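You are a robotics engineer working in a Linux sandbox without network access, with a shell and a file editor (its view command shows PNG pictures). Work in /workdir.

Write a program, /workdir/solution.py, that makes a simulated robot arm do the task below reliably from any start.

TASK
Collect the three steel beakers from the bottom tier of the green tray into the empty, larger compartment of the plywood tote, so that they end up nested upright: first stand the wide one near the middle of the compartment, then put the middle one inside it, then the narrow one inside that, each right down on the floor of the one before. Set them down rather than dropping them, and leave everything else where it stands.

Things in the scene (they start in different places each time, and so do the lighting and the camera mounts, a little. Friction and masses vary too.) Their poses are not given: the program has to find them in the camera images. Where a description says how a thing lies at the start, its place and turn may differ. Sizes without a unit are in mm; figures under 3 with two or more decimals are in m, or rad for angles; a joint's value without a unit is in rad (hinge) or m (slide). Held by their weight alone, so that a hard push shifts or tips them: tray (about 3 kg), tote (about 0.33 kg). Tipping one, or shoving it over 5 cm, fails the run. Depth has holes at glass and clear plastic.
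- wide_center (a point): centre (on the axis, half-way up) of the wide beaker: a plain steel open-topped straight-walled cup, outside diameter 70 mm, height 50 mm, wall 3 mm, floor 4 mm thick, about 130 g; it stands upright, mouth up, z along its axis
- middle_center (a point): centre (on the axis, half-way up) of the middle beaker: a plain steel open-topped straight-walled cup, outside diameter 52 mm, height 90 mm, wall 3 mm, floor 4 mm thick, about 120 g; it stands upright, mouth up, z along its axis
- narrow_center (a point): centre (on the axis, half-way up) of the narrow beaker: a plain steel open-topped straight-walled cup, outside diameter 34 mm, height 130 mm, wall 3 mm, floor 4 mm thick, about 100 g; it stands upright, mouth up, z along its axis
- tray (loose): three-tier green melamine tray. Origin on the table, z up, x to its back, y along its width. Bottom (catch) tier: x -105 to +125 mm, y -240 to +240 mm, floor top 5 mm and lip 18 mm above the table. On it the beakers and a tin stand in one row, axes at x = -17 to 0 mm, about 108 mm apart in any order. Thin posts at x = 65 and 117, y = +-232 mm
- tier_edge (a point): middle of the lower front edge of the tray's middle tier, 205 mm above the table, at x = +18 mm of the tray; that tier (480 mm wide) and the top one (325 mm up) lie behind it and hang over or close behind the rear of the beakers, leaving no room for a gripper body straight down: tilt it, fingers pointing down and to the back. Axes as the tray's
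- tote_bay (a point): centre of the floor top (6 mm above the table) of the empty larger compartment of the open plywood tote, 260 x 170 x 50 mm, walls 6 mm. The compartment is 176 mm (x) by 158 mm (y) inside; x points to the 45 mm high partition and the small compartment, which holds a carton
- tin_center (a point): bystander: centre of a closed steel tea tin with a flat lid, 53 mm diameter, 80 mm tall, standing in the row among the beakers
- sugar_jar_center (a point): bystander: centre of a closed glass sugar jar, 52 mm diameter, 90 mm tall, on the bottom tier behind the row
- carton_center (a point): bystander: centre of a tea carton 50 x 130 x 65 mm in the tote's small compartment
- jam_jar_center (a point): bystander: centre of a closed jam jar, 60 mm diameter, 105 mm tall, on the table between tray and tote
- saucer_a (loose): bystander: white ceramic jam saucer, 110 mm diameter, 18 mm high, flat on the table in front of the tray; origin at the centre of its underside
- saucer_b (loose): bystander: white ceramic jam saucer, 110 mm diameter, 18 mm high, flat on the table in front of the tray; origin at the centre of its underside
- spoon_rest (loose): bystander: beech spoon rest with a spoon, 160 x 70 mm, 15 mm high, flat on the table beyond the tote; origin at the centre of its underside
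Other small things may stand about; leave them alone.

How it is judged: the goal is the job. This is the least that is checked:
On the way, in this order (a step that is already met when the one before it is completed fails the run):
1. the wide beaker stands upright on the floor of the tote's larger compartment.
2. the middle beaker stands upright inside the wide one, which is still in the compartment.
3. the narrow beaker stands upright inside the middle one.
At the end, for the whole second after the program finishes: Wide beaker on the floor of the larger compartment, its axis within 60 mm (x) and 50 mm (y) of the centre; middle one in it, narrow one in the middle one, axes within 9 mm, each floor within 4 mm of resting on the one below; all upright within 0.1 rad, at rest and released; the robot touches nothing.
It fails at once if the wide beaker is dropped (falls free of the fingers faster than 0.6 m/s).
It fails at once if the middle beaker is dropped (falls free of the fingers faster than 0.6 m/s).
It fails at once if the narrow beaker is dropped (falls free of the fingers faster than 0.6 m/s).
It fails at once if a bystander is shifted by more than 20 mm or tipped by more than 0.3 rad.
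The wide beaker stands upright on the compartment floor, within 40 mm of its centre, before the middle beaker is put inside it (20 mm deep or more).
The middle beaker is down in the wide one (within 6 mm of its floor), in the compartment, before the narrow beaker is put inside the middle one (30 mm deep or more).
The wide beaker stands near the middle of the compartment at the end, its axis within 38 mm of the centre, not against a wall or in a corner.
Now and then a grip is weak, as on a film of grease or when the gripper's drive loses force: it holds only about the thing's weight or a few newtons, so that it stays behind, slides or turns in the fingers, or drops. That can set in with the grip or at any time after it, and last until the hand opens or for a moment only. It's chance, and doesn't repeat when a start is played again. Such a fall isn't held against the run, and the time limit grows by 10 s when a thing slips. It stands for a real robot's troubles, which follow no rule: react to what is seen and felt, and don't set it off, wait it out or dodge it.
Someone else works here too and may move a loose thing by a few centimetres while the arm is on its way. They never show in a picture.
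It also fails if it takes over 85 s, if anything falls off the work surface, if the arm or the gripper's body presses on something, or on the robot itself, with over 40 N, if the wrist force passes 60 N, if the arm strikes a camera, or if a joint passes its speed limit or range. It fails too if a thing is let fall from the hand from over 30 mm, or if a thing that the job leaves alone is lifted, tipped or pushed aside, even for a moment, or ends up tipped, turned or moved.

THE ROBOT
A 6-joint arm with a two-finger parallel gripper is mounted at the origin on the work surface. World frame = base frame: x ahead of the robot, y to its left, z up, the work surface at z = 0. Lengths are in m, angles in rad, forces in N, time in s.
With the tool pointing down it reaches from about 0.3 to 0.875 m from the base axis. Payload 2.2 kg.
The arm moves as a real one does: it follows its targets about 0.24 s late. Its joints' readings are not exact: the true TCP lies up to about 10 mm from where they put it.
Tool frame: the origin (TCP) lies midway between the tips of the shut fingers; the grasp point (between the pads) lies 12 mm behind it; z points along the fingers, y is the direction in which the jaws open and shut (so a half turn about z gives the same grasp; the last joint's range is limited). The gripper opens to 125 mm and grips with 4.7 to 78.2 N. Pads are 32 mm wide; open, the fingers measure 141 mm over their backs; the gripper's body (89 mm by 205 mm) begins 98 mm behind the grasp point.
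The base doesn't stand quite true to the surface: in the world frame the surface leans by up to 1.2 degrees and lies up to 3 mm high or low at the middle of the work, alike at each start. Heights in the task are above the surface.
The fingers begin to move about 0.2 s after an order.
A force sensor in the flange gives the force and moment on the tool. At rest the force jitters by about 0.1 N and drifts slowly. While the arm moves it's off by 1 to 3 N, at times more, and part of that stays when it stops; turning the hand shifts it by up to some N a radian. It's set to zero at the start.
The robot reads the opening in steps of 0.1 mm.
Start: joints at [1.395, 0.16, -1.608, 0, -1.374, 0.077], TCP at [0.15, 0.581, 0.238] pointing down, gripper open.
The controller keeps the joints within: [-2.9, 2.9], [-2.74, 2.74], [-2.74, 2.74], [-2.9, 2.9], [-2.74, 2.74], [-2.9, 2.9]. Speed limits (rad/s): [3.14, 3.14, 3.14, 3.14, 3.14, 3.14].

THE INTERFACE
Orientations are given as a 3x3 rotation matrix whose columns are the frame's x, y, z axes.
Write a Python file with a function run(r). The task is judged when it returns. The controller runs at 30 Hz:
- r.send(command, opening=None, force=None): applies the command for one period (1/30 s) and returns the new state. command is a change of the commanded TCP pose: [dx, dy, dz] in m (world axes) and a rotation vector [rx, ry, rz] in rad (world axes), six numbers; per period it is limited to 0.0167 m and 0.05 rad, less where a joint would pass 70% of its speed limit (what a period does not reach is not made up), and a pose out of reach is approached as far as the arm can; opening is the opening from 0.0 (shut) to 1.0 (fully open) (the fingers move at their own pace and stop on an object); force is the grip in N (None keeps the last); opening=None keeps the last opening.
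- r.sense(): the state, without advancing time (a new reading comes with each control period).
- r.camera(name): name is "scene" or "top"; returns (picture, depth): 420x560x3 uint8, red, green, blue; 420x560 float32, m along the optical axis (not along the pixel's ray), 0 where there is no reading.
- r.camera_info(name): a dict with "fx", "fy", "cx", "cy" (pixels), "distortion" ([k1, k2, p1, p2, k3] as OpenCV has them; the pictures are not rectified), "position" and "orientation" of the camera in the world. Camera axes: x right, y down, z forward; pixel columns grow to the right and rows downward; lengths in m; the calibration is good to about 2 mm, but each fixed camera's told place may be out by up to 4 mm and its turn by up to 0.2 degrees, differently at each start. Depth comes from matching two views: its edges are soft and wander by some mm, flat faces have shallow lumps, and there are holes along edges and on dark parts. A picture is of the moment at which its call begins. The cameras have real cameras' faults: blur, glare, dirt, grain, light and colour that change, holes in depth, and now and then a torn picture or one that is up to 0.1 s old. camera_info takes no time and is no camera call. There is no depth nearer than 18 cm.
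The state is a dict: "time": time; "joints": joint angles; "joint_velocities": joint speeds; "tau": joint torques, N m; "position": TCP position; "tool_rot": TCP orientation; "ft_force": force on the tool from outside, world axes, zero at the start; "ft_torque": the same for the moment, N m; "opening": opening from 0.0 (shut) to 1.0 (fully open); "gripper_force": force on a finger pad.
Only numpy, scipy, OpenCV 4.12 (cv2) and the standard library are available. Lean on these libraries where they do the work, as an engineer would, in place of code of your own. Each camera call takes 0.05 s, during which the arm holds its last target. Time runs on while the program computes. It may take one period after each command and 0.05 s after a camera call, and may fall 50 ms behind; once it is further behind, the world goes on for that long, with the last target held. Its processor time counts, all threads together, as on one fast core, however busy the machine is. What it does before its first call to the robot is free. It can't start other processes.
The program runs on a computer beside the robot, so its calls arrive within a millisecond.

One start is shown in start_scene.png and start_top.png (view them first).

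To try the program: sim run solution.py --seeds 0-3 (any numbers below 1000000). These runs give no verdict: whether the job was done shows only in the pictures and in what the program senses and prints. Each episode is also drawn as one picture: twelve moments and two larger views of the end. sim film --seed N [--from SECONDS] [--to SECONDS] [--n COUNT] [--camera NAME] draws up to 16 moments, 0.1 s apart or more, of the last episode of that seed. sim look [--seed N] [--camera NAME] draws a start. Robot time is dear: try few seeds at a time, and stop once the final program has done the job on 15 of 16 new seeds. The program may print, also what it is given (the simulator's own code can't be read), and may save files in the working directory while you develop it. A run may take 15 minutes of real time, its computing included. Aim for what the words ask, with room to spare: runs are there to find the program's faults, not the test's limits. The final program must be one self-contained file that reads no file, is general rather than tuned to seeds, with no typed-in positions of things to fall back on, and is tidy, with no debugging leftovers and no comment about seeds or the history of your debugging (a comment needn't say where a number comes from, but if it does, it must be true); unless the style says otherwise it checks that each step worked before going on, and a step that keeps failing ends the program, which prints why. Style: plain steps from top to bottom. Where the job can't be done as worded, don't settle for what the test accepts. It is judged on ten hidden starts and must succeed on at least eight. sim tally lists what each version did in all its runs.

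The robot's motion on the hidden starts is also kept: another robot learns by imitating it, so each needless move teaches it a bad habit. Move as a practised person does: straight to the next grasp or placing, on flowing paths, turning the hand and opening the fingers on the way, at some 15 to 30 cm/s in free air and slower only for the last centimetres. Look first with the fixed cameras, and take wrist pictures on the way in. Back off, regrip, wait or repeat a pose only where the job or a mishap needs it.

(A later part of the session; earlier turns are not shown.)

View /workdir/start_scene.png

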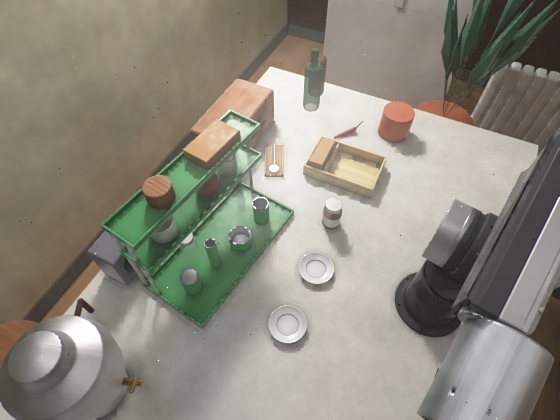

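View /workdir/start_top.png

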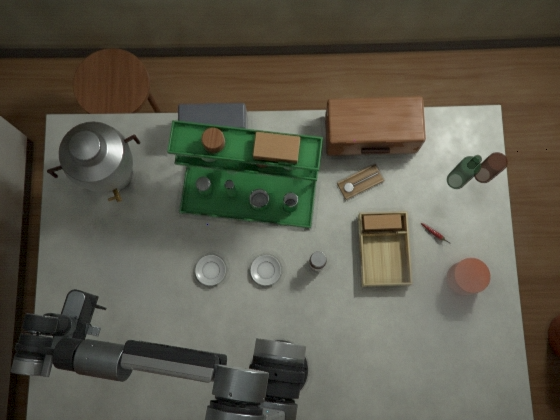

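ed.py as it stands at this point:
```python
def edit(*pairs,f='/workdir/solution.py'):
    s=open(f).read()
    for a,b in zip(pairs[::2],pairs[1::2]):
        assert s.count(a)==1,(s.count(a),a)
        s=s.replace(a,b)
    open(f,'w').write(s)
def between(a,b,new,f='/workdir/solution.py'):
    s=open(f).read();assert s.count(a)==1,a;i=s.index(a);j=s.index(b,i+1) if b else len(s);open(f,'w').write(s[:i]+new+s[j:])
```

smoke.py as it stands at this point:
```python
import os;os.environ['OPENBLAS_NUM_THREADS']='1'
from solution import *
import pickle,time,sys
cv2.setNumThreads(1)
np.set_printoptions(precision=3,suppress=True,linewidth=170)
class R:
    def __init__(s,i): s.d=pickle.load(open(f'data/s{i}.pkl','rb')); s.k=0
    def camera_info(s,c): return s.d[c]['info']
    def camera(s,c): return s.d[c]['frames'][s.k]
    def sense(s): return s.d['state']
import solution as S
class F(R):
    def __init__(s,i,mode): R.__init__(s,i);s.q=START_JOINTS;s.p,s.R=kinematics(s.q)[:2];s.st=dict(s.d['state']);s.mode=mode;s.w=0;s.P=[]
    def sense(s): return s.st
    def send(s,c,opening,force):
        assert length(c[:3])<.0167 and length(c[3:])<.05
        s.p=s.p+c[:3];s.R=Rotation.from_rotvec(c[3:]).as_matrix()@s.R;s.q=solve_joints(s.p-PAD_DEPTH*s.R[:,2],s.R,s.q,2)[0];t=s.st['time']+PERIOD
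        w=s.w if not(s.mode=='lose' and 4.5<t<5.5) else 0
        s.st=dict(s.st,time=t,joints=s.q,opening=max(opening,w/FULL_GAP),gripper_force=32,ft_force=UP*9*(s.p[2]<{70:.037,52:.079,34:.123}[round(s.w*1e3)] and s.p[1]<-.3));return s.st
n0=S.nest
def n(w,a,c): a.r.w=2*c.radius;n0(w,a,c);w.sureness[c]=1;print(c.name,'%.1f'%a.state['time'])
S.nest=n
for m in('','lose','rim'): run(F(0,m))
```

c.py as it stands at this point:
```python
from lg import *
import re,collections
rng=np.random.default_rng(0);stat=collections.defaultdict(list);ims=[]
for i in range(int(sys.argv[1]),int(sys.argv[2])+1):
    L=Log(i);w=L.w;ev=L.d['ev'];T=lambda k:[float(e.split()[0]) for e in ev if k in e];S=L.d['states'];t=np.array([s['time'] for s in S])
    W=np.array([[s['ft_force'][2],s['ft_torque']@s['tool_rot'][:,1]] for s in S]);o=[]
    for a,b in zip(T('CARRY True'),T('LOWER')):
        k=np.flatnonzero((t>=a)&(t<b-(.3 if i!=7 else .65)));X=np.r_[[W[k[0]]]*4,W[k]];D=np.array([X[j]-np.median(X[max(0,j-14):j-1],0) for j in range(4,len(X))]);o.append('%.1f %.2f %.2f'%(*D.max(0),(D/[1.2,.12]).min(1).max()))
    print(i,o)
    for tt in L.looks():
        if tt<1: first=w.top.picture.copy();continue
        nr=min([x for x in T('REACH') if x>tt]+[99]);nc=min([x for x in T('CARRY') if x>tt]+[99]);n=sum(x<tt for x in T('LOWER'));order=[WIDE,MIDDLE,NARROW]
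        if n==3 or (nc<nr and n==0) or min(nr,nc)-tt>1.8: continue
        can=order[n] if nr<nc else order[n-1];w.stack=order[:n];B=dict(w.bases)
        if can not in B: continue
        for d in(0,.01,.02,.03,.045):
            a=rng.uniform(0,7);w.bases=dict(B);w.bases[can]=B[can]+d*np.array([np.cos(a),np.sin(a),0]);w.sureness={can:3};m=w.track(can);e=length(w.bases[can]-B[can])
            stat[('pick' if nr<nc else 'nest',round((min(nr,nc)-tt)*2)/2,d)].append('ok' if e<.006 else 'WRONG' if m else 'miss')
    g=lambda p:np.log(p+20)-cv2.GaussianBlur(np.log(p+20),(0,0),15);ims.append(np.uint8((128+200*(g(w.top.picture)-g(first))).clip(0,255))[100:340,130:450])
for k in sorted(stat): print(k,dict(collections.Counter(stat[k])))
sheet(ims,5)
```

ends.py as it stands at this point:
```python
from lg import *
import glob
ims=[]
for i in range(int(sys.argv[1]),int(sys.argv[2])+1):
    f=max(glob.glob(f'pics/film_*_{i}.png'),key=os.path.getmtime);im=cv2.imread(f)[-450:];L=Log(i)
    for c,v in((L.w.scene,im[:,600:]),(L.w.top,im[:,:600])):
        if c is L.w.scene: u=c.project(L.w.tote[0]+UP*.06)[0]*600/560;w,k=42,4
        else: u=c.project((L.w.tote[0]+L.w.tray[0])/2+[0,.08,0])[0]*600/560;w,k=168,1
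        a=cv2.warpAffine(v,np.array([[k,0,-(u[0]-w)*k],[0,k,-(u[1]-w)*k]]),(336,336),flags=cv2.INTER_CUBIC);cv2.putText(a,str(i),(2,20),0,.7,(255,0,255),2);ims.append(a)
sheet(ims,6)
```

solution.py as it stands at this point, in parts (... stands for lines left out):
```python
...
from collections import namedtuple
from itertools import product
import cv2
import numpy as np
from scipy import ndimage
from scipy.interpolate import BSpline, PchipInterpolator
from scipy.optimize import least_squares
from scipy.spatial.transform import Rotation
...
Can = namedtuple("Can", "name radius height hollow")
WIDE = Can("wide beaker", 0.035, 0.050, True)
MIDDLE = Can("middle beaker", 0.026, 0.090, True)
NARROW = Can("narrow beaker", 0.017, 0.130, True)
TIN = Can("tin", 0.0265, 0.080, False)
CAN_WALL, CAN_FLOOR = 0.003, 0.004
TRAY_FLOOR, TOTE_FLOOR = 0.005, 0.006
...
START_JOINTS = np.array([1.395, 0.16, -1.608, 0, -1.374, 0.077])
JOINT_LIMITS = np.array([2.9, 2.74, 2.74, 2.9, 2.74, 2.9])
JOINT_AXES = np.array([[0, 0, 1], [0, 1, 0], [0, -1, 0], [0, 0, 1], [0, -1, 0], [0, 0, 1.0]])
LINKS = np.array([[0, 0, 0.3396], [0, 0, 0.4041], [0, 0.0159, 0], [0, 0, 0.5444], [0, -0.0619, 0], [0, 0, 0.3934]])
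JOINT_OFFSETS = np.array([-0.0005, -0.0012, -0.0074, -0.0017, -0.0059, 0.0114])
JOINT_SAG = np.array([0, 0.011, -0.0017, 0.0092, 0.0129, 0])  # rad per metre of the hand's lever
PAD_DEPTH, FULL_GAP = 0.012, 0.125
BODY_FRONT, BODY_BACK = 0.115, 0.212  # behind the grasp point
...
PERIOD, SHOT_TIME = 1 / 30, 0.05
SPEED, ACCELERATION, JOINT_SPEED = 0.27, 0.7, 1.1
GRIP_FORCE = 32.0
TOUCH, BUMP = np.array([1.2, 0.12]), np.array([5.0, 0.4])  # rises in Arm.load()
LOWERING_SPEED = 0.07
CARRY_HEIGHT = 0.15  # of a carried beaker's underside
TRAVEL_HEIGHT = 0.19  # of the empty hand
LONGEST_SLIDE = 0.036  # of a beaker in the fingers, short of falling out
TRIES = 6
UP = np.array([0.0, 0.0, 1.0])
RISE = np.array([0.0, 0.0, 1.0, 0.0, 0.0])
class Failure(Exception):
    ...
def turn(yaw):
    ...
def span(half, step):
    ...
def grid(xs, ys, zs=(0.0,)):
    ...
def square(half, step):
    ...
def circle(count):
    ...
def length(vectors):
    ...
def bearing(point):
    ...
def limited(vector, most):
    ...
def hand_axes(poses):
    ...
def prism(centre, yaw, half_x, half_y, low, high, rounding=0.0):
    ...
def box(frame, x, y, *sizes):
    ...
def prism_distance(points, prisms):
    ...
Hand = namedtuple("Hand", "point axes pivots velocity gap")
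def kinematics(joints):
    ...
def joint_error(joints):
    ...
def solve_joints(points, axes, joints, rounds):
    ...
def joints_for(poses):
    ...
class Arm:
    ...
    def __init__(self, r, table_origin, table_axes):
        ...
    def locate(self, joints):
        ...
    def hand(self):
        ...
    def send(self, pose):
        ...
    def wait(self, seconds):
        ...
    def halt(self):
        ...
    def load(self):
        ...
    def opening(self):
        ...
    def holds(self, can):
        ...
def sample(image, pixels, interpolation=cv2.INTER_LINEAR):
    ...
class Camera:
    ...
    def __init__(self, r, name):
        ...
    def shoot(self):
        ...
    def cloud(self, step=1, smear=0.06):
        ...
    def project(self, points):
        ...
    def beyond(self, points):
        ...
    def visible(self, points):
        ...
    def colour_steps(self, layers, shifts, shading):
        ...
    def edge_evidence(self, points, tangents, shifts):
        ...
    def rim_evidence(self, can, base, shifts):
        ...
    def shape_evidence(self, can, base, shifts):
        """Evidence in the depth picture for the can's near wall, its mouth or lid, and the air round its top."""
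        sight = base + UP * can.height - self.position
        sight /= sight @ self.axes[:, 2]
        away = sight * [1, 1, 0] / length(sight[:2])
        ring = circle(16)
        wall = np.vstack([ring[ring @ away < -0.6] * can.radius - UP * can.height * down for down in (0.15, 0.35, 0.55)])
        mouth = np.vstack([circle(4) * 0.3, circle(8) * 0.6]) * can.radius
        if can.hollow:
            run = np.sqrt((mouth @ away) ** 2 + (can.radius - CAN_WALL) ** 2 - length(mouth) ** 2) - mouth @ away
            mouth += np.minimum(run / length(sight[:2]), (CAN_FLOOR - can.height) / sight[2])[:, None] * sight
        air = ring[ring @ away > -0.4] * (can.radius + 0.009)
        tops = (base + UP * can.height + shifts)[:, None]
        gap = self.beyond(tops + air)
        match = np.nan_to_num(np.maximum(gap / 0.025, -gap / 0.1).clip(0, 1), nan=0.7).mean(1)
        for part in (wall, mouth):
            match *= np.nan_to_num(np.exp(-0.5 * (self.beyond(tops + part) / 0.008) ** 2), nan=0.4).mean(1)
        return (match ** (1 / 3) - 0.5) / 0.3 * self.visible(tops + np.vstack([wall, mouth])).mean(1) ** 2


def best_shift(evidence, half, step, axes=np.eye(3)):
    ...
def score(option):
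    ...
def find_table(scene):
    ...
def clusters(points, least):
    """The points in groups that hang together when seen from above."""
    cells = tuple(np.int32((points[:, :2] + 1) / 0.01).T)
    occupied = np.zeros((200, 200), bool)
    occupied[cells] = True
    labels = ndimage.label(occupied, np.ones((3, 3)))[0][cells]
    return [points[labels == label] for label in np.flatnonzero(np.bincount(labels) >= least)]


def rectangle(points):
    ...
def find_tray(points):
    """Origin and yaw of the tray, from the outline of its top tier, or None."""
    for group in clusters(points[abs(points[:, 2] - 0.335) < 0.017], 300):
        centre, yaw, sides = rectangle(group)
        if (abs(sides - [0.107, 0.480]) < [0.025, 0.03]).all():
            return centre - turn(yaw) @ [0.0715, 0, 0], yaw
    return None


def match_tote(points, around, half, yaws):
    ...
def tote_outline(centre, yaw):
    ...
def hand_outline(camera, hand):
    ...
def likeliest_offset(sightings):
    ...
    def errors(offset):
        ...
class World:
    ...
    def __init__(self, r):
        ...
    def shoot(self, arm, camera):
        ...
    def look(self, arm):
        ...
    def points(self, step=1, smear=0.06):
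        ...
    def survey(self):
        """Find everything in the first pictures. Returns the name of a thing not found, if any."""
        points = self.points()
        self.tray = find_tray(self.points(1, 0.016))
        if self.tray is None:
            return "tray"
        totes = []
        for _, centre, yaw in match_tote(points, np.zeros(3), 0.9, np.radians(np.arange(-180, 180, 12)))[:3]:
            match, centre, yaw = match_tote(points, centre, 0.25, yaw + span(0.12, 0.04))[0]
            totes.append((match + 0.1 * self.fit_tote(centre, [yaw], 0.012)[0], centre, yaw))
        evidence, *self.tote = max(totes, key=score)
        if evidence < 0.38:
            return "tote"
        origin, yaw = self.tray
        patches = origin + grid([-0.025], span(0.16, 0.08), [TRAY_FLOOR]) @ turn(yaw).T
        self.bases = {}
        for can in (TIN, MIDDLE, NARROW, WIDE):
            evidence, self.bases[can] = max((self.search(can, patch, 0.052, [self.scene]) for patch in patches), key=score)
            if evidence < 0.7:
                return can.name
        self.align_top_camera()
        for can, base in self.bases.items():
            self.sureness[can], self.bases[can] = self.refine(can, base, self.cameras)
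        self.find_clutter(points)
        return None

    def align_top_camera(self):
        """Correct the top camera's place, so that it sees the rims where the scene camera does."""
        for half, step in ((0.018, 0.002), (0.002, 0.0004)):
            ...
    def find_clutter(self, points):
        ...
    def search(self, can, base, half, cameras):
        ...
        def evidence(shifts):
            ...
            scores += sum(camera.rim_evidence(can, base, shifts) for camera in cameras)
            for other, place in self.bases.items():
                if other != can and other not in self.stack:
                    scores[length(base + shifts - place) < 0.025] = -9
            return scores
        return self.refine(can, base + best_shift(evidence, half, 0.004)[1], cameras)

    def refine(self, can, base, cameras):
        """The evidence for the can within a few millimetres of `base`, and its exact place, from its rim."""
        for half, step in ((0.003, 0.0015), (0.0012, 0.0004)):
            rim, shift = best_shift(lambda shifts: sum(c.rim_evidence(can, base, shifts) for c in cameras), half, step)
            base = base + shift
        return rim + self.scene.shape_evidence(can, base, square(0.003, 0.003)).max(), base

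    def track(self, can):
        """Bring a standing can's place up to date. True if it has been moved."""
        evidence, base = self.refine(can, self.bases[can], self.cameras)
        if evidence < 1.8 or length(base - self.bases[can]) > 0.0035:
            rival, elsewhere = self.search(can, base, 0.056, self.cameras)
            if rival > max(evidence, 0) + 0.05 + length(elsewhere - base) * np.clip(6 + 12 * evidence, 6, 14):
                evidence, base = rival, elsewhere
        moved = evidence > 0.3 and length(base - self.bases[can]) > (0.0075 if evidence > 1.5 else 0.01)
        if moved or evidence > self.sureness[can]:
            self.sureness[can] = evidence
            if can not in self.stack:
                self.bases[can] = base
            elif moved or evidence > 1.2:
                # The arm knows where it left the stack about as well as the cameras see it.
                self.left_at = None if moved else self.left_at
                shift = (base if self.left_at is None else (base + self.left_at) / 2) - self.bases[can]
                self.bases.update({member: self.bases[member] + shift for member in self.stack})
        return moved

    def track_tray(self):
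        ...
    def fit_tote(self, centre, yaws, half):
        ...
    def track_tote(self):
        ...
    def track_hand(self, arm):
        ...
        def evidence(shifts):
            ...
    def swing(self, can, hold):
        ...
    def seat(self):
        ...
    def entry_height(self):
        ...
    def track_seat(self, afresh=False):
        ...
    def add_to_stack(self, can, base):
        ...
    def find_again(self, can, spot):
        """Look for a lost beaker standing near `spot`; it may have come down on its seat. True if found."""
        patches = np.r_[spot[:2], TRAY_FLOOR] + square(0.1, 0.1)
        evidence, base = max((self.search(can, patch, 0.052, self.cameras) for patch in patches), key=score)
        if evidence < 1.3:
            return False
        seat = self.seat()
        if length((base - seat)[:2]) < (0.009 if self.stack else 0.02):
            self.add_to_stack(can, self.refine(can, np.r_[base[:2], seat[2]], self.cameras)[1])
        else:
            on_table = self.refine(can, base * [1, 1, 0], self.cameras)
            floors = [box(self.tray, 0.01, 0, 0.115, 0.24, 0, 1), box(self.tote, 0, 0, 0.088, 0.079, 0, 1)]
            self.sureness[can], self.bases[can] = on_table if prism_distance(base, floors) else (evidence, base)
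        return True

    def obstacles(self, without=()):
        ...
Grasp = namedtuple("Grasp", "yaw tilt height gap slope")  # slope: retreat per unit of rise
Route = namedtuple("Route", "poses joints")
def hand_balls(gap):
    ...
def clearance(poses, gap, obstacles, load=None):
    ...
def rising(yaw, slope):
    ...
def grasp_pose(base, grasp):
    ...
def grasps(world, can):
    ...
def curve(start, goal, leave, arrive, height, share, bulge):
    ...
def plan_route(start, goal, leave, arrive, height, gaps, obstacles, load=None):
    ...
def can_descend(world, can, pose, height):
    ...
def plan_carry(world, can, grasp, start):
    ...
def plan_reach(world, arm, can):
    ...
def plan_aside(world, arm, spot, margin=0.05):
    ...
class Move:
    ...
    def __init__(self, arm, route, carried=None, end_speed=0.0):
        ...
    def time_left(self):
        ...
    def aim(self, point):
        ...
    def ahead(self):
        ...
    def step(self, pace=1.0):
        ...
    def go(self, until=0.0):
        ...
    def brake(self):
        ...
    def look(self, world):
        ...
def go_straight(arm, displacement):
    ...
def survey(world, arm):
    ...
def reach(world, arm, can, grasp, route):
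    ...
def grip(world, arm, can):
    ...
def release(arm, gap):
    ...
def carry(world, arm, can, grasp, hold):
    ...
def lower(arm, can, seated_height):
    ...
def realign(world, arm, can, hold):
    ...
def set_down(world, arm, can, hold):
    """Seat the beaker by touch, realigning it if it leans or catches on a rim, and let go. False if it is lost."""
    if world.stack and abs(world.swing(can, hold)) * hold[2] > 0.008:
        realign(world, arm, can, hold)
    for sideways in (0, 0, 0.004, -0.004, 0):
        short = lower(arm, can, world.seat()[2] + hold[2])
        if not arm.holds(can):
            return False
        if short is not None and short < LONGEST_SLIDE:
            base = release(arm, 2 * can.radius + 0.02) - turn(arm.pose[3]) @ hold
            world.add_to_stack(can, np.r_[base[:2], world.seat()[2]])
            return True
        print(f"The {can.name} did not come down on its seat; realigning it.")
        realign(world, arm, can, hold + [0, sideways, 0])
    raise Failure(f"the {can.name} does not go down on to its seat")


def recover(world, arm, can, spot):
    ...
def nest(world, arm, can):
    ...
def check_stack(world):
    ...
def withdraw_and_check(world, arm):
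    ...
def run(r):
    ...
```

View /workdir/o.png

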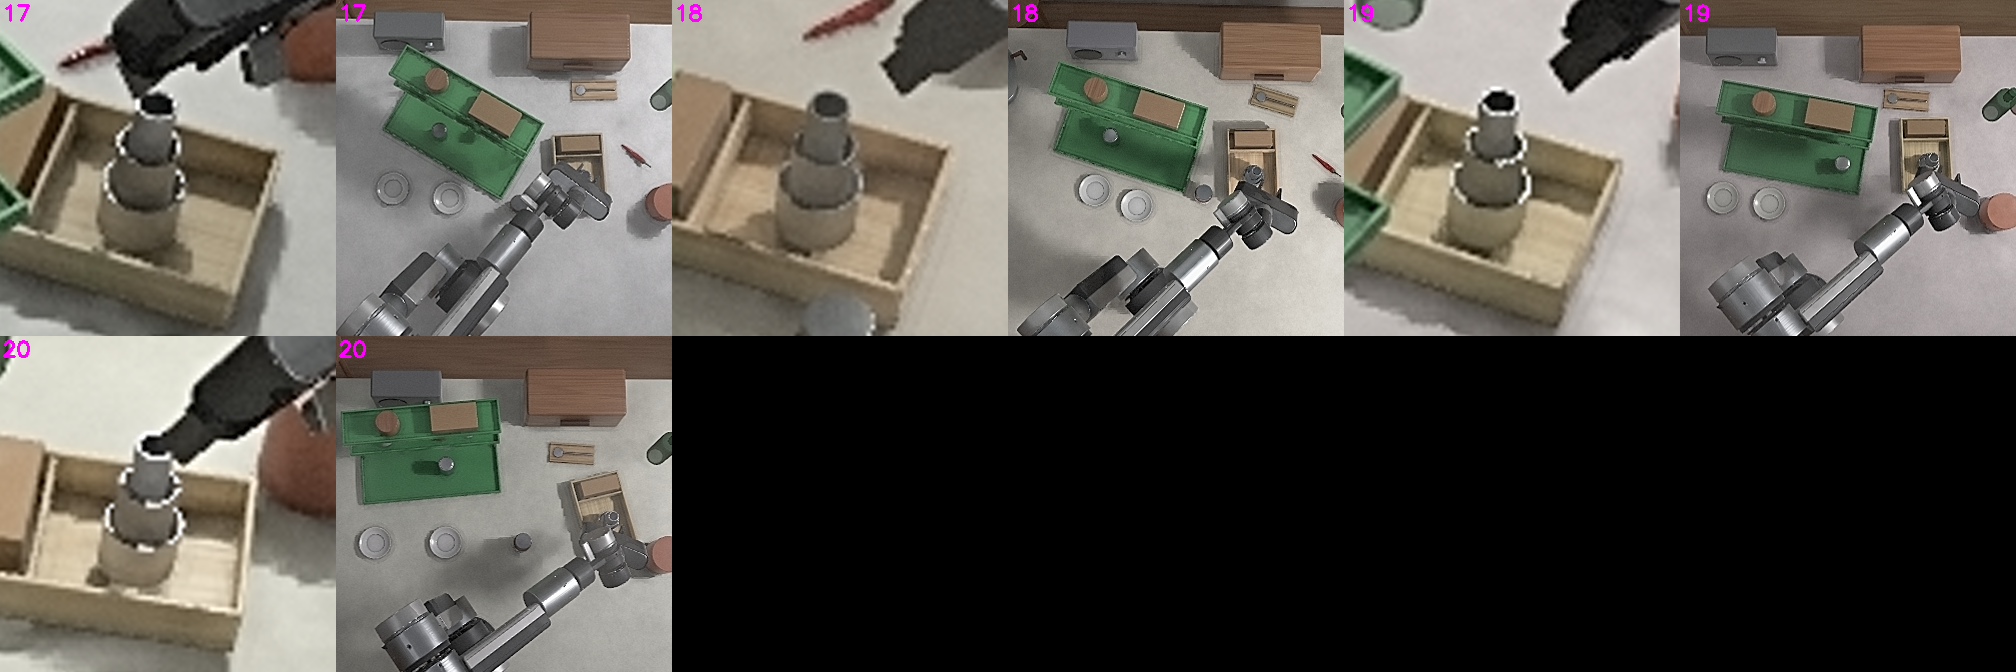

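```bash
cd /workdir; python3 - <<'E'
from ed import *
edit('''            if rival > max(evidence, 0) + 0.05 + length(elsewhere - base) * np.clip(6 + 12 * evidence, 6, 14):
''','''            seen_empty = evidence < -0.1
            if rival > max(evidence + 0.05 + 12 * length(elsewhere - base), 0.35 if seen_empty else 0.8):
''','ndimage.label(occupied, np','ndimage.label(ndimage.binary_dilation(occupied), np','points[abs(points[:, 2] - 0.335) < 0.017], 300','points[abs(points[:, 2] - 0.355) < 0.037], 300','from the outline of its top tier','from the outline of its top tier')
between('''        for can in (TIN, MIDDLE, NARROW, WIDE):
            evidence, self''','        self.find_clutter(points)','''        for can in (TIN, MIDDLE, NARROW, WIDE):
            self.bases[can] = self.search_patches(can, patches, [self.scene])[1]
        self.align_top_camera()
        for can, base in self.bases.items():
            self.sureness[can], self.bases[can] = self.refine(can, base, self.cameras)
        doubtful = [can for can in self.bases if self.sureness[can] < 1.8]
        for can in doubtful:
            del self.bases[can]
        for can in doubtful:
            self.sureness[can], self.bases[can] = self.search_patches(can, patches, self.cameras)
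            if self.sureness[can] < 0.8:
                return can.name
''')
edit('''    def refine(self''','''    def search_patches(self, can, patches, cameras):
        return max((self.search(can, patch, 0.052, cameras) for patch in patches), key=score)

    def refine(self''','max((self.search(can, patch, 0.052, self.cameras) for patch in patches), key=score)','self.search_patches(can, patches, self.cameras)',
'''    if world.stack and abs(world.swing(can, hold)) * hold[2] > 0.008:
''','''    if world.stack and abs(world.swing(can, hold)) * hold[2] > 0.008:
        print(f"The {can.name} leans in the fingers; realigning it.")
''','''        if moved or evidence > self.sureness[can]:
''','''        if moved:
            print(f"The {can.name} has been moved.")
        if moved or evidence > self.sureness[can]:
''')
edit("for i in range(int(sys.argv[1]),int(sys.argv[2])+1):","for i in [*range(10),17,18,19,20,23]:","        if can not in B: continue\n","""        if can not in B: continue
        for blind in w.cameras:
            keep=blind.nearest;blind.nearest=keep*0
            for c in [c for c in B if c not in w.stack[:-1]]:
                w.bases=dict(B);w.sureness={c:3};stat[('blind',blind.name)].append(bool(w.track(c)))
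            blind.nearest=keep
""",f='c.py')
E
python3 c.py | grep "^('" | grep -E "miss|WRONG|blind"
cat tc.py > holes.py; cat >> holes.py <<'E'
for i in range(24):
    r=R(i);w=World(r);a=Arm(r,*w.table);w.look(a);assert not w.survey();B=dict(w.bases);f=r.d['scene']['frames'][0];o=[]
    T=w.tray;w.track_tray();o.append('%.0f %.3f'%(length(T[0]-w.tray[0])*1e3,T[1]))
    for can in B:
        d=f[1].copy();cv2.circle(d,tuple(np.int32(w.scene.project(B[can]+UP*can.height*.9)[0])),11,0,-1);r.d['scene']['frames'][0]=(f[0],d)
        v=World(r);v.look(a);m=v.survey();o.append(m or '%.0f'%max(length(v.bases[c]-B[c])*1e3 for c in B))
    print(i,T[0],o)
E
python3 holes.py; python3 smoke.py | grep -v '[0-9]$'; awk 'length>120{print FNR": "length}' solution.py
```

```text
('blind', 'scene') {False: 764}
('blind', 'top') {False: 764}
('nest', 0.5, 0.01) {'ok': 14, 'miss': 16}
('nest', 0.5, 0.02) {'ok': 23, 'miss': 6, 'WRONG': 1}
('nest', 0.5, 0.03) {'ok': 25, 'miss': 4, 'WRONG': 1}
('nest', 0.5, 0.045) {'ok': 24, 'miss': 5, 'WRONG': 1}
('nest', 1.0, 0.01) {'ok': 6, 'miss': 26}
('nest', 1.0, 0.02) {'ok': 15, 'miss': 17}
('nest', 1.0, 0.03) {'ok': 27, 'miss': 5}
('nest', 1.0, 0.045) {'ok': 22, 'miss': 7, 'WRONG': 3}
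('nest', 1.5, 0.01) {'ok': 12, 'miss': 18}
('nest', 1.5, 0.02) {'ok': 21, 'miss': 9}
('nest', 1.5, 0.03) {'ok': 26, 'miss': 4}
('nest', 1.5, 0.045) {'ok': 26, 'miss': 4}
('pick', 0.5, 0.01) {'miss': 17, 'ok': 31}
('pick', 0.5, 0.02) {'ok': 47, 'miss': 1}
('pick', 1.0, 0.01) {'ok': 46, 'miss': 2}
('pick', 1.0, 0.02) {'ok': 47, 'miss': 1}
0 [0.548 0.08  0.   ] ['0 0.207', '0', '0', '0', '0']
1 [0.517 0.166 0.   ] ['2 -0.165', '0', '1', '0', '0']
2 [0.61  0.176 0.   ] ['2 -0.112', '0', '0', '0', '1']
3 [0.594 0.182 0.   ] ['4 -0.143', '0', '0', '0', '0']
4 [0.588 0.079 0.   ] ['2 0.193', '0', '0', '0', '0']
5 [0.537 0.104 0.   ] ['1 0.127', '1', '0', '0', '0']
6 [0.544 0.197 0.   ] ['3 -0.212', '0', '0', '0', '0']
7 [0.519 0.208 0.   ] ['2 -0.010', '1', '0', '0', '0']
8 [0.492 0.162 0.   ] ['2 0.147', '0', '0', '0', '0']
9 [0.504 0.112 0.   ] ['2 -0.246', '0', '0', '1', '1']
10 [0.614 0.165 0.   ] ['1 0.043', '0', '0', '0', '0']
11 [0.596 0.08  0.   ] ['3 -0.376', '1', '0', '1', '1']
12 [0.538 0.232 0.   ] ['1 0.341', '0', '0', '0', '0']
13 [0.601 0.013 0.   ] ['1 -0.330', '0', '0', '0', '0']
14 [0.558 0.036 0.   ] ['1 0.216', '0', '0', '0', '0']
15 [0.522 0.089 0.   ] ['2 -0.089', '0', '0', '0', '0']
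16 [0.486 0.17  0.   ] ['1 0.462', '0', '0', '0', '0']
17 [0.52  0.047 0.   ] ['2 -0.518', '1', '0', '0', '0']
18 [0.529 0.121 0.   ] ['1 -0.297', '0', '0', '0', '0']
19 [0.513 0.031 0.   ] ['1 -0.184', '0', '0', '0', '0']
20 [0.609 0.135 0.   ] ['2 0.078', '0', '0', '0', '0']
21 [0.609 0.122 0.   ] ['1 -0.129', '0', '0', '0', '0']
22 [0.566 0.04  0.   ] ['3 -0.306', '0', '1', '0', '0']
23 [0.553 0.072 0.   ] ['2 -0.159', '0', '0', '0', '0']
The three beakers stand nested in the tote.
The wide beaker slipped from the fingers; looking for it.
The three beakers stand nested in the tote.
The three beakers stand nested in the tote.
304: 121
```

```bash
cd /workdir; python3 - <<'E'
from ed import *
edit('''        wall = np.vstack([ring[ring @ away < -0.6] * can.radius - UP * can.height * down for down in (0.15, 0.35, 0.55)])
''','''        facing = ring[ring @ away < -0.6]
        wall = np.vstack([facing * can.radius - UP * can.height * down for down in (0.15, 0.35, 0.55)])
''')
E
python3 smoke.py | tail -1
cat > ends2.py <<'E'
import cv2,glob,os,sys,numpy as np
ims=[]
for i in range(int(sys.argv[1]),int(sys.argv[2])+1):
    im=cv2.imread(max(glob.glob(f'pics/film_*_{i}.png'),key=os.path.getmtime))[-450:]
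    for a in(im[105:235,895:1025],im[70:400,130:460]):
        a=cv2.resize(a,(460,460),interpolation=cv2.INTER_CUBIC);cv2.putText(a,str(i),(2,20),0,.7,(255,0,255),2);ims.append(a)
cv2.imwrite('o.png',np.vstack([np.hstack(ims[k:k+4]) for k in range(0,len(ims),4)]))
E
sim run solution.py --seeds 1000-1007 | grep -v -e drawn -e printed; python3 ends2.py 1000 1007
```

View /workdir/o.png

```text
The three beakers stand nested in the tote.
seed 1000: ran (30.28 s, 0.47 s of it while the program computed)
  peaks (forces smoothed over 0.04 s; joint_speed as a share of its limit): {'wrist_N': 8.33, 'joint_speed': 0.35}
    The three beakers stand nested in the tote.
seed 1001: ran (28.69 s, 0.47 s of it while the program computed)
  peaks (forces smoothed over 0.04 s; joint_speed as a share of its limit): {'wrist_N': 4.74, 'joint_speed': 0.27}
    The three beakers stand nested in the tote.
seed 1002: ran (29.16 s, 0.41 s of it while the program computed)
  peaks (forces smoothed over 0.04 s; joint_speed as a share of its limit): {'wrist_N': 9.66, 'joint_speed': 0.32}
    The three beakers stand nested in the tote.
seed 1003: ran (29.68 s, 0.37 s of it while the program computed)
  peaks (forces smoothed over 0.04 s; joint_speed as a share of its limit): {'wrist_N': 7.83, 'joint_speed': 0.32}
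    The three beakers stand nested in the tote.
seed 1004: ran (31.52 s, 0.37 s of it while the program computed)
  peaks (forces smoothed over 0.04 s; joint_speed as a share of its limit): {'wrist_N': 10.11, 'joint_speed': 0.38}
    The three beakers stand nested in the tote.
seed 1005: ran (29.31 s, 0.33 s of it while the program computed)
  peaks (forces smoothed over 0.04 s; joint_speed as a share of its limit): {'wrist_N': 10.9, 'joint_speed': 0.35}
    The three beakers stand nested in the tote.
seed 1006: ran (29.25 s, 0.4 s of it while the program computed)
  peaks (forces smoothed over 0.04 s; joint_speed as a share of its limit): {'wrist_N': 6.11, 'joint_speed': 0.32}
    The three beakers stand nested in the tote.
seed 1007: ran (29.22 s, 0.44 s of it while the program computed)
  peaks (forces smoothed over 0.04 s; joint_speed as a share of its limit): {'wrist_N': 7.08, 'joint_speed': 0.26}
    The three beakers stand nested in the tote.
8 run
```

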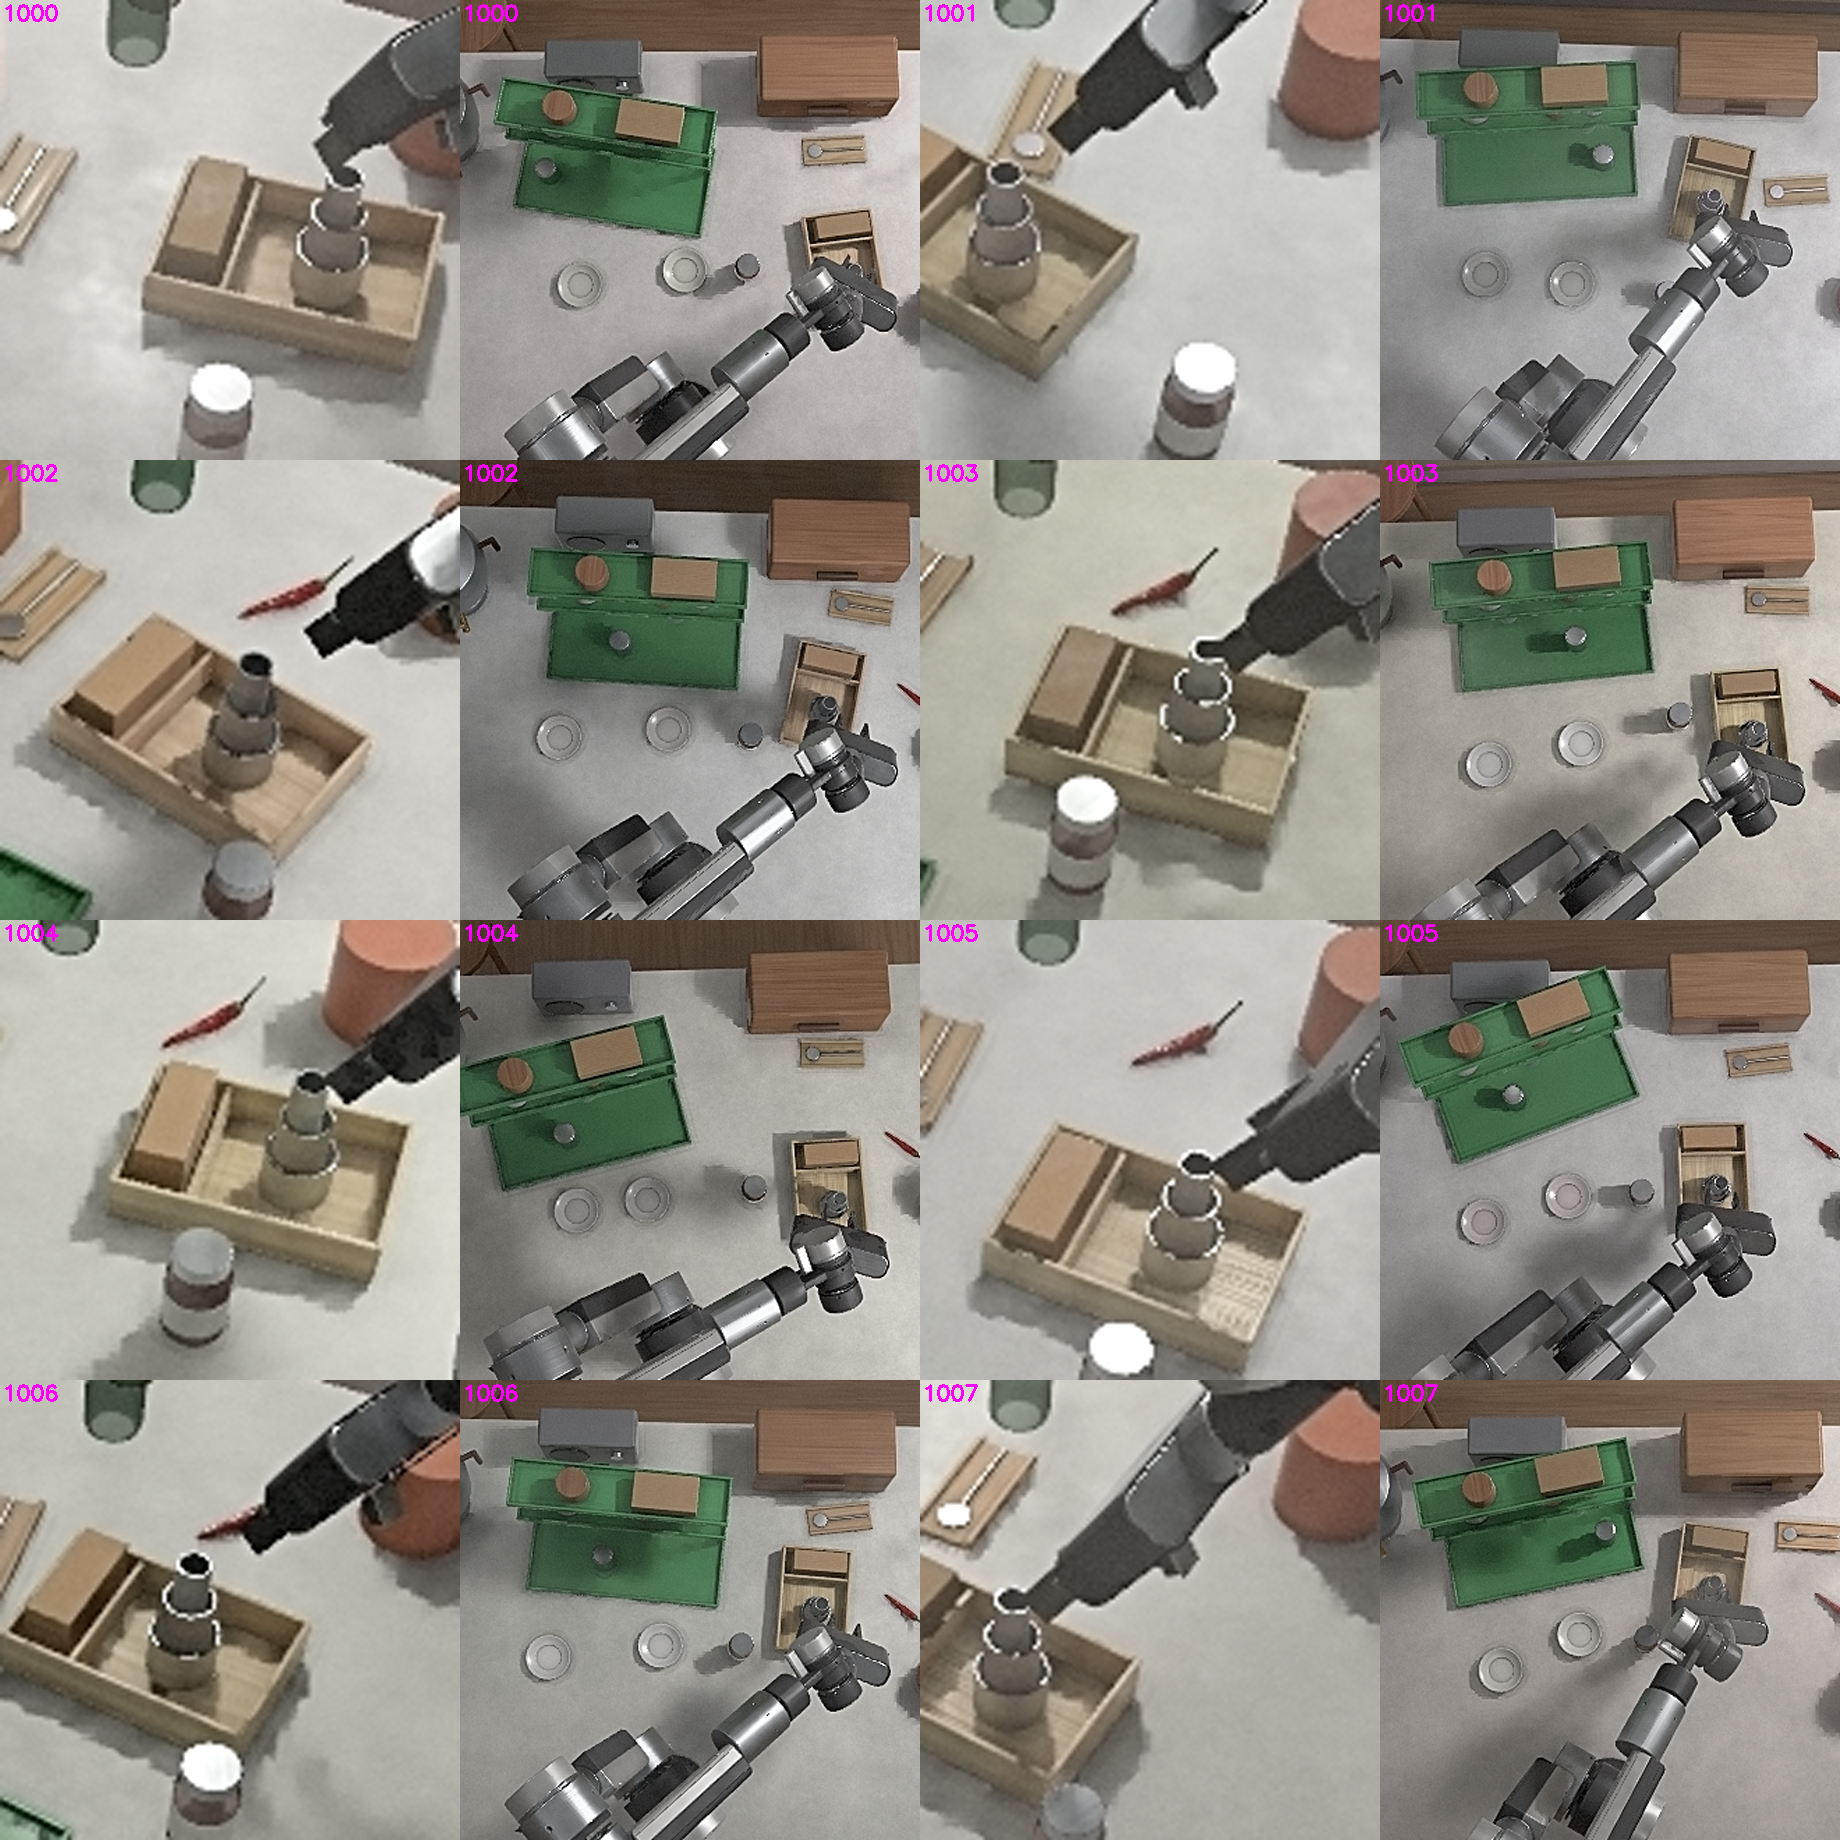

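```bash
cd /workdir; sim run solution.py --seeds 1008-1015 | grep -v -e drawn -e printed; python3 ends2.py 1008 1015; sim tally | tail -12
```

View /workdir/o.png

```text
seed 1008: ran (31.11 s, 0.42 s of it while the program computed)
  peaks (forces smoothed over 0.04 s; joint_speed as a share of its limit): {'wrist_N': 4.28, 'joint_speed': 0.31}
    The three beakers stand nested in the tote.
seed 1009: ran (29.6 s, 0.45 s of it while the program computed)
  peaks (forces smoothed over 0.04 s; joint_speed as a share of its limit): {'wrist_N': 8.23, 'joint_speed': 0.35}
    The three beakers stand nested in the tote.
seed 1010: ran (29.51 s, 0.33 s of it while the program computed)
  peaks (forces smoothed over 0.04 s; joint_speed as a share of its limit): {'wrist_N': 8.85, 'joint_speed': 0.28}
    The three beakers stand nested in the tote.
seed 1011: ran (32.44 s, 0.42 s of it while the program computed)
  peaks (forces smoothed over 0.04 s; joint_speed as a share of its limit): {'wrist_N': 5.35, 'joint_speed': 0.38}
    The three beakers stand nested in the tote.
seed 1012: ran (29.39 s, 0.41 s of it while the program computed)
  peaks (forces smoothed over 0.04 s; joint_speed as a share of its limit): {'wrist_N': 9.22, 'joint_speed': 0.36}
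    The three beakers stand nested in the tote.
seed 1013: ran (30.29 s, 0.31 s of it while the program computed)
  peaks (forces smoothed over 0.04 s; joint_speed as a share of its limit): {'wrist_N': 7.83, 'joint_speed': 0.37}
    The three beakers stand nested in the tote.
seed 1014: ran (30.18 s, 0.47 s of it while the program computed)
  peaks (forces smoothed over 0.04 s; joint_speed as a share of its limit): {'wrist_N': 10.01, 'joint_speed': 0.33}
    The three beakers stand nested in the tote.
seed 1015: ran (31.52 s, 0.44 s of it while the program computed)
  peaks (forces smoothed over 0.04 s; joint_speed as a share of its limit): {'wrist_N': 7.22, 'joint_speed': 0.31}
    The three beakers stand nested in the tote.
8 run
version 3, grab.py: 18 runs, on seeds 6-23; peak wrist force 0 N, highest fall 0 mm, largest shift of a thing to be left alone 0 mm
version 4, probe.py: 4 runs, on seeds 2-3,10,20; peak wrist force 2 N, highest fall 0 mm, largest shift of a thing to be left alone 0 mm
version 5, dbg.py: 4 runs, on seeds 0-3; peak wrist force 16 N, highest fall 0 mm, largest shift of a thing to be left alone 0 mm
version 6, dbg.py: 8 runs, on seeds 0-7; peak wrist force 2 N, highest fall 0 mm, largest shift of a thing to be left alone 0 mm
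version 7, dbg.py: 1 runs, on seeds 0; peak wrist force 14 N, highest fall 0 mm, largest shift of a thing to be left alone 0 mm
version 8, dbg.py: 9 runs, on seeds 1-9; peak wrist force 22 N, highest fall 0 mm, largest shift of a thing to be left alone 0 mm
version 9, dbg.py: 2 runs, on seeds 10-11; peak wrist force 0 N, highest fall 0 mm, largest shift of a thing to be left alone 0 mm
version 10, dbg.py: 2 runs, on seeds 10-11; peak wrist force 23 N, highest fall 0 mm, largest shift of a thing to be left alone 0 mm
version 11, dbg.py: 3 runs, on seeds 12-14; peak wrist force 10 N, highest fall 138 mm, largest shift of a thing to be left alone 0 mm
version 12, dbg.py: 2 runs, on seeds 10-11; peak wrist force 23 N, highest fall 0 mm, largest shift of a thing to be left alone 0 mm
version 13, dbg.py: 5 runs, on seeds 17-20,23; peak wrist force 9 N, highest fall 0 mm, largest shift of a thing to be left alone 0 mm
version 14, solution.py as it stands: 16 runs, on seeds 1000-1015; peak wrist force 11 N, highest fall 0 mm, largest shift of a thing to be left alone 0 mm
```

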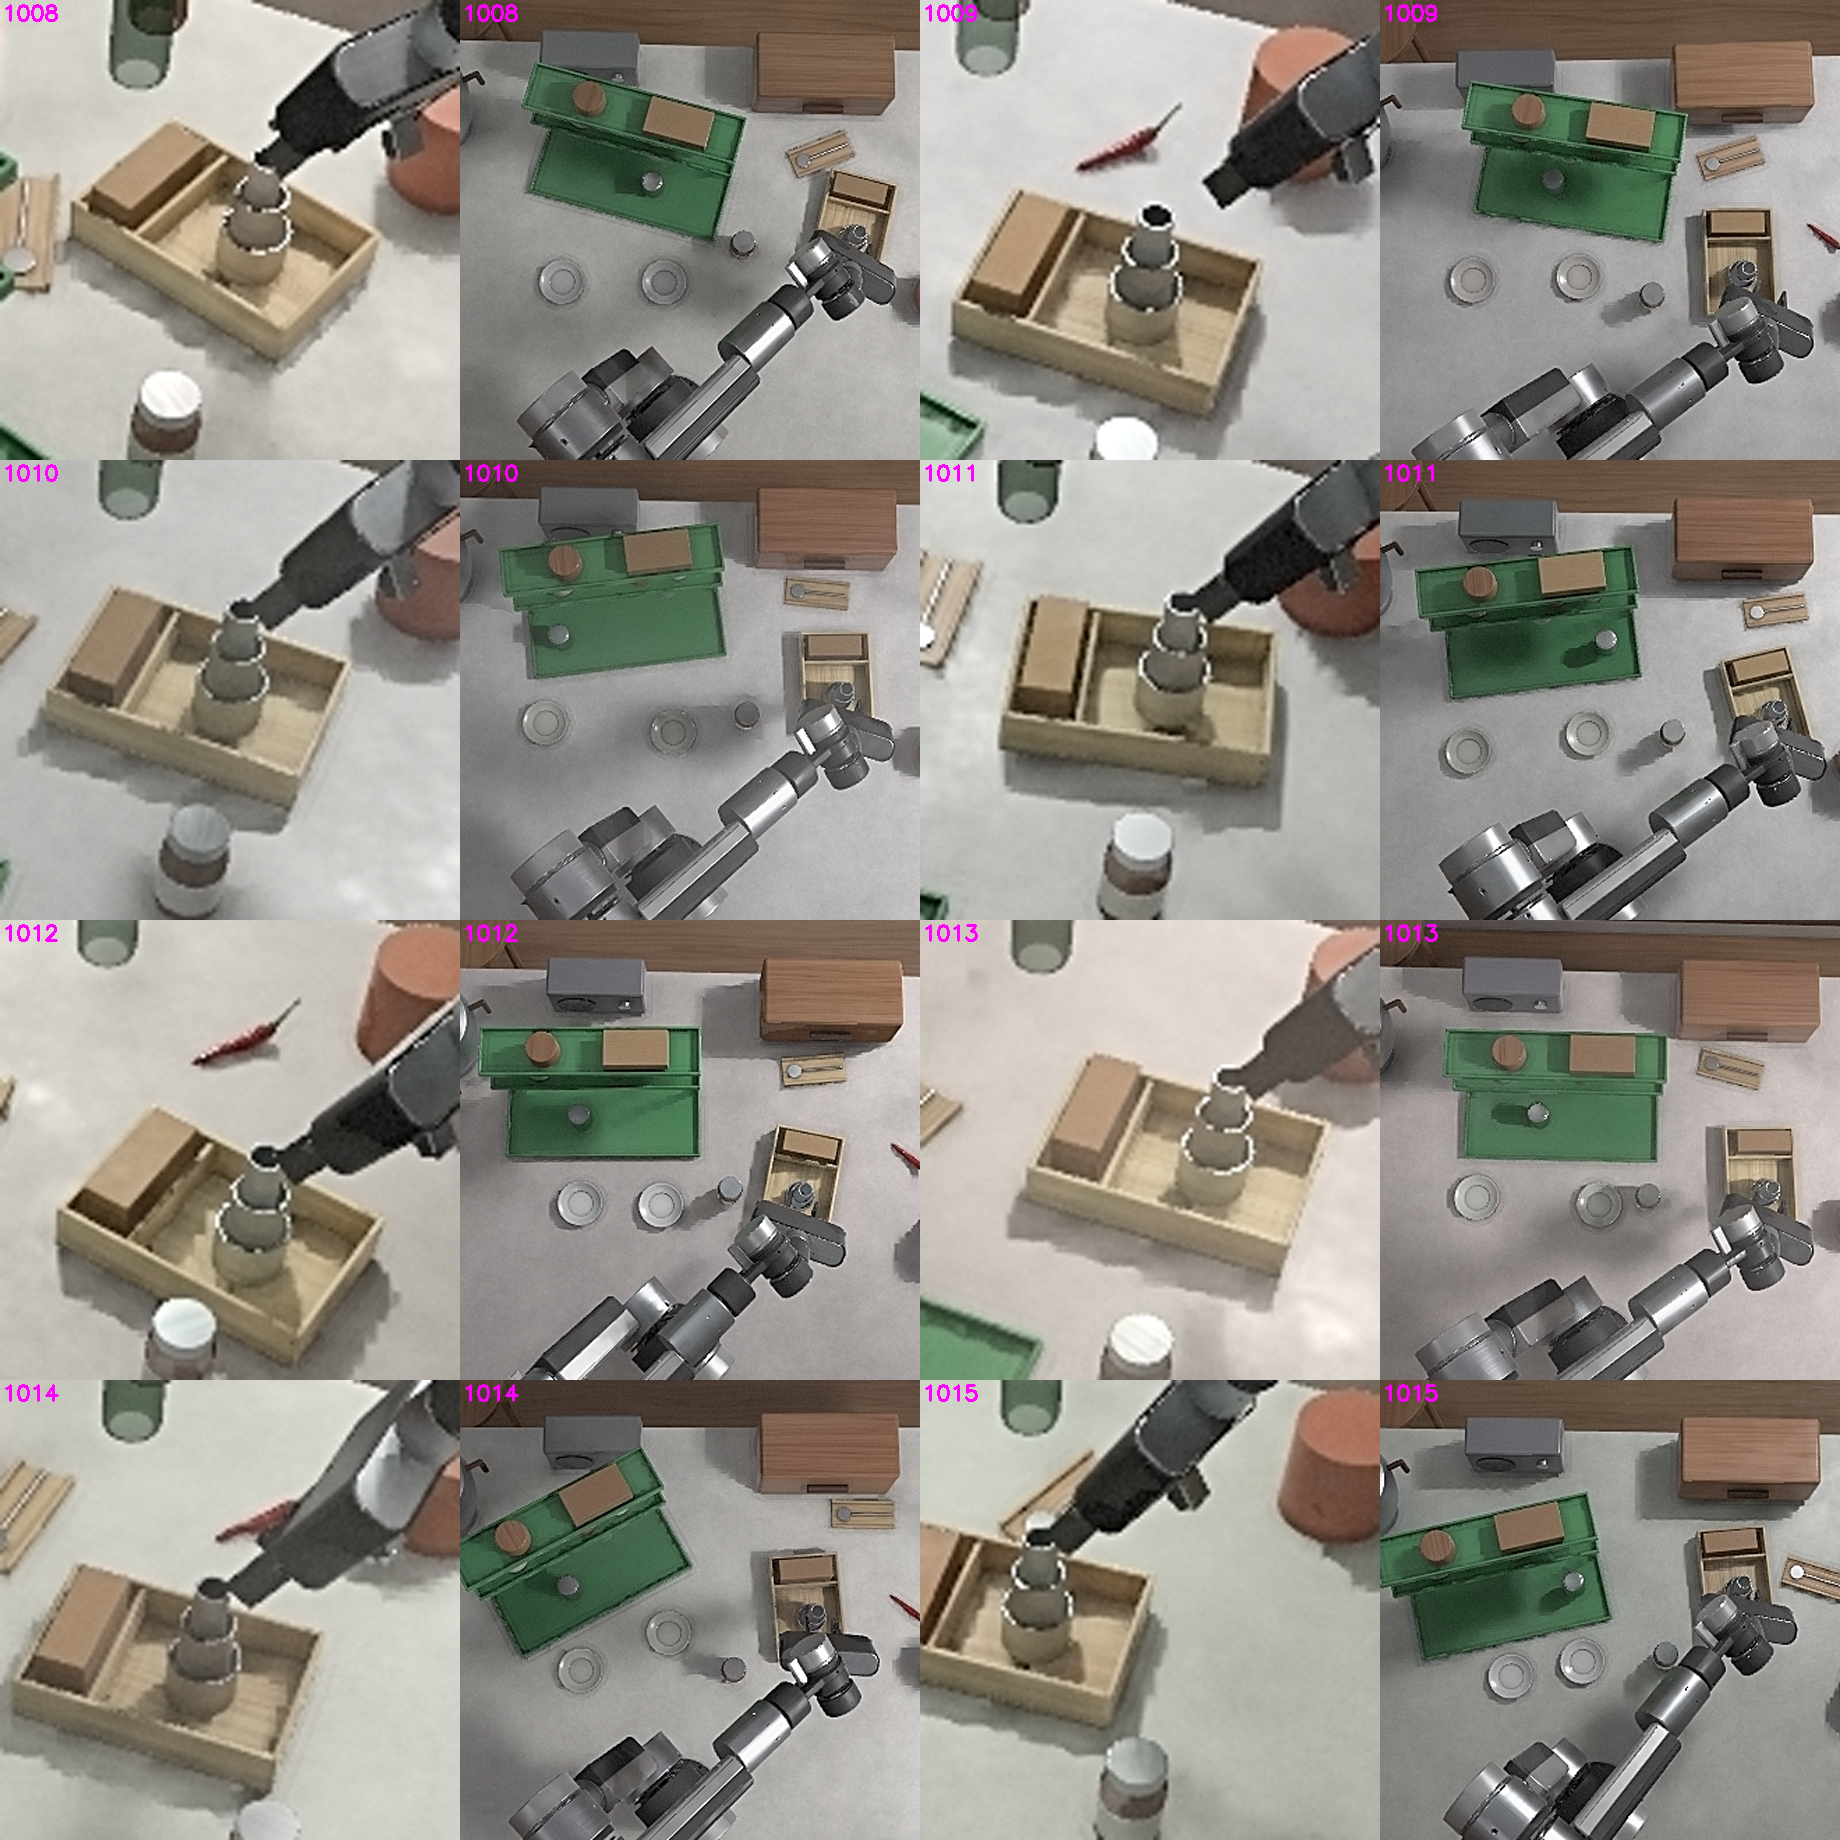

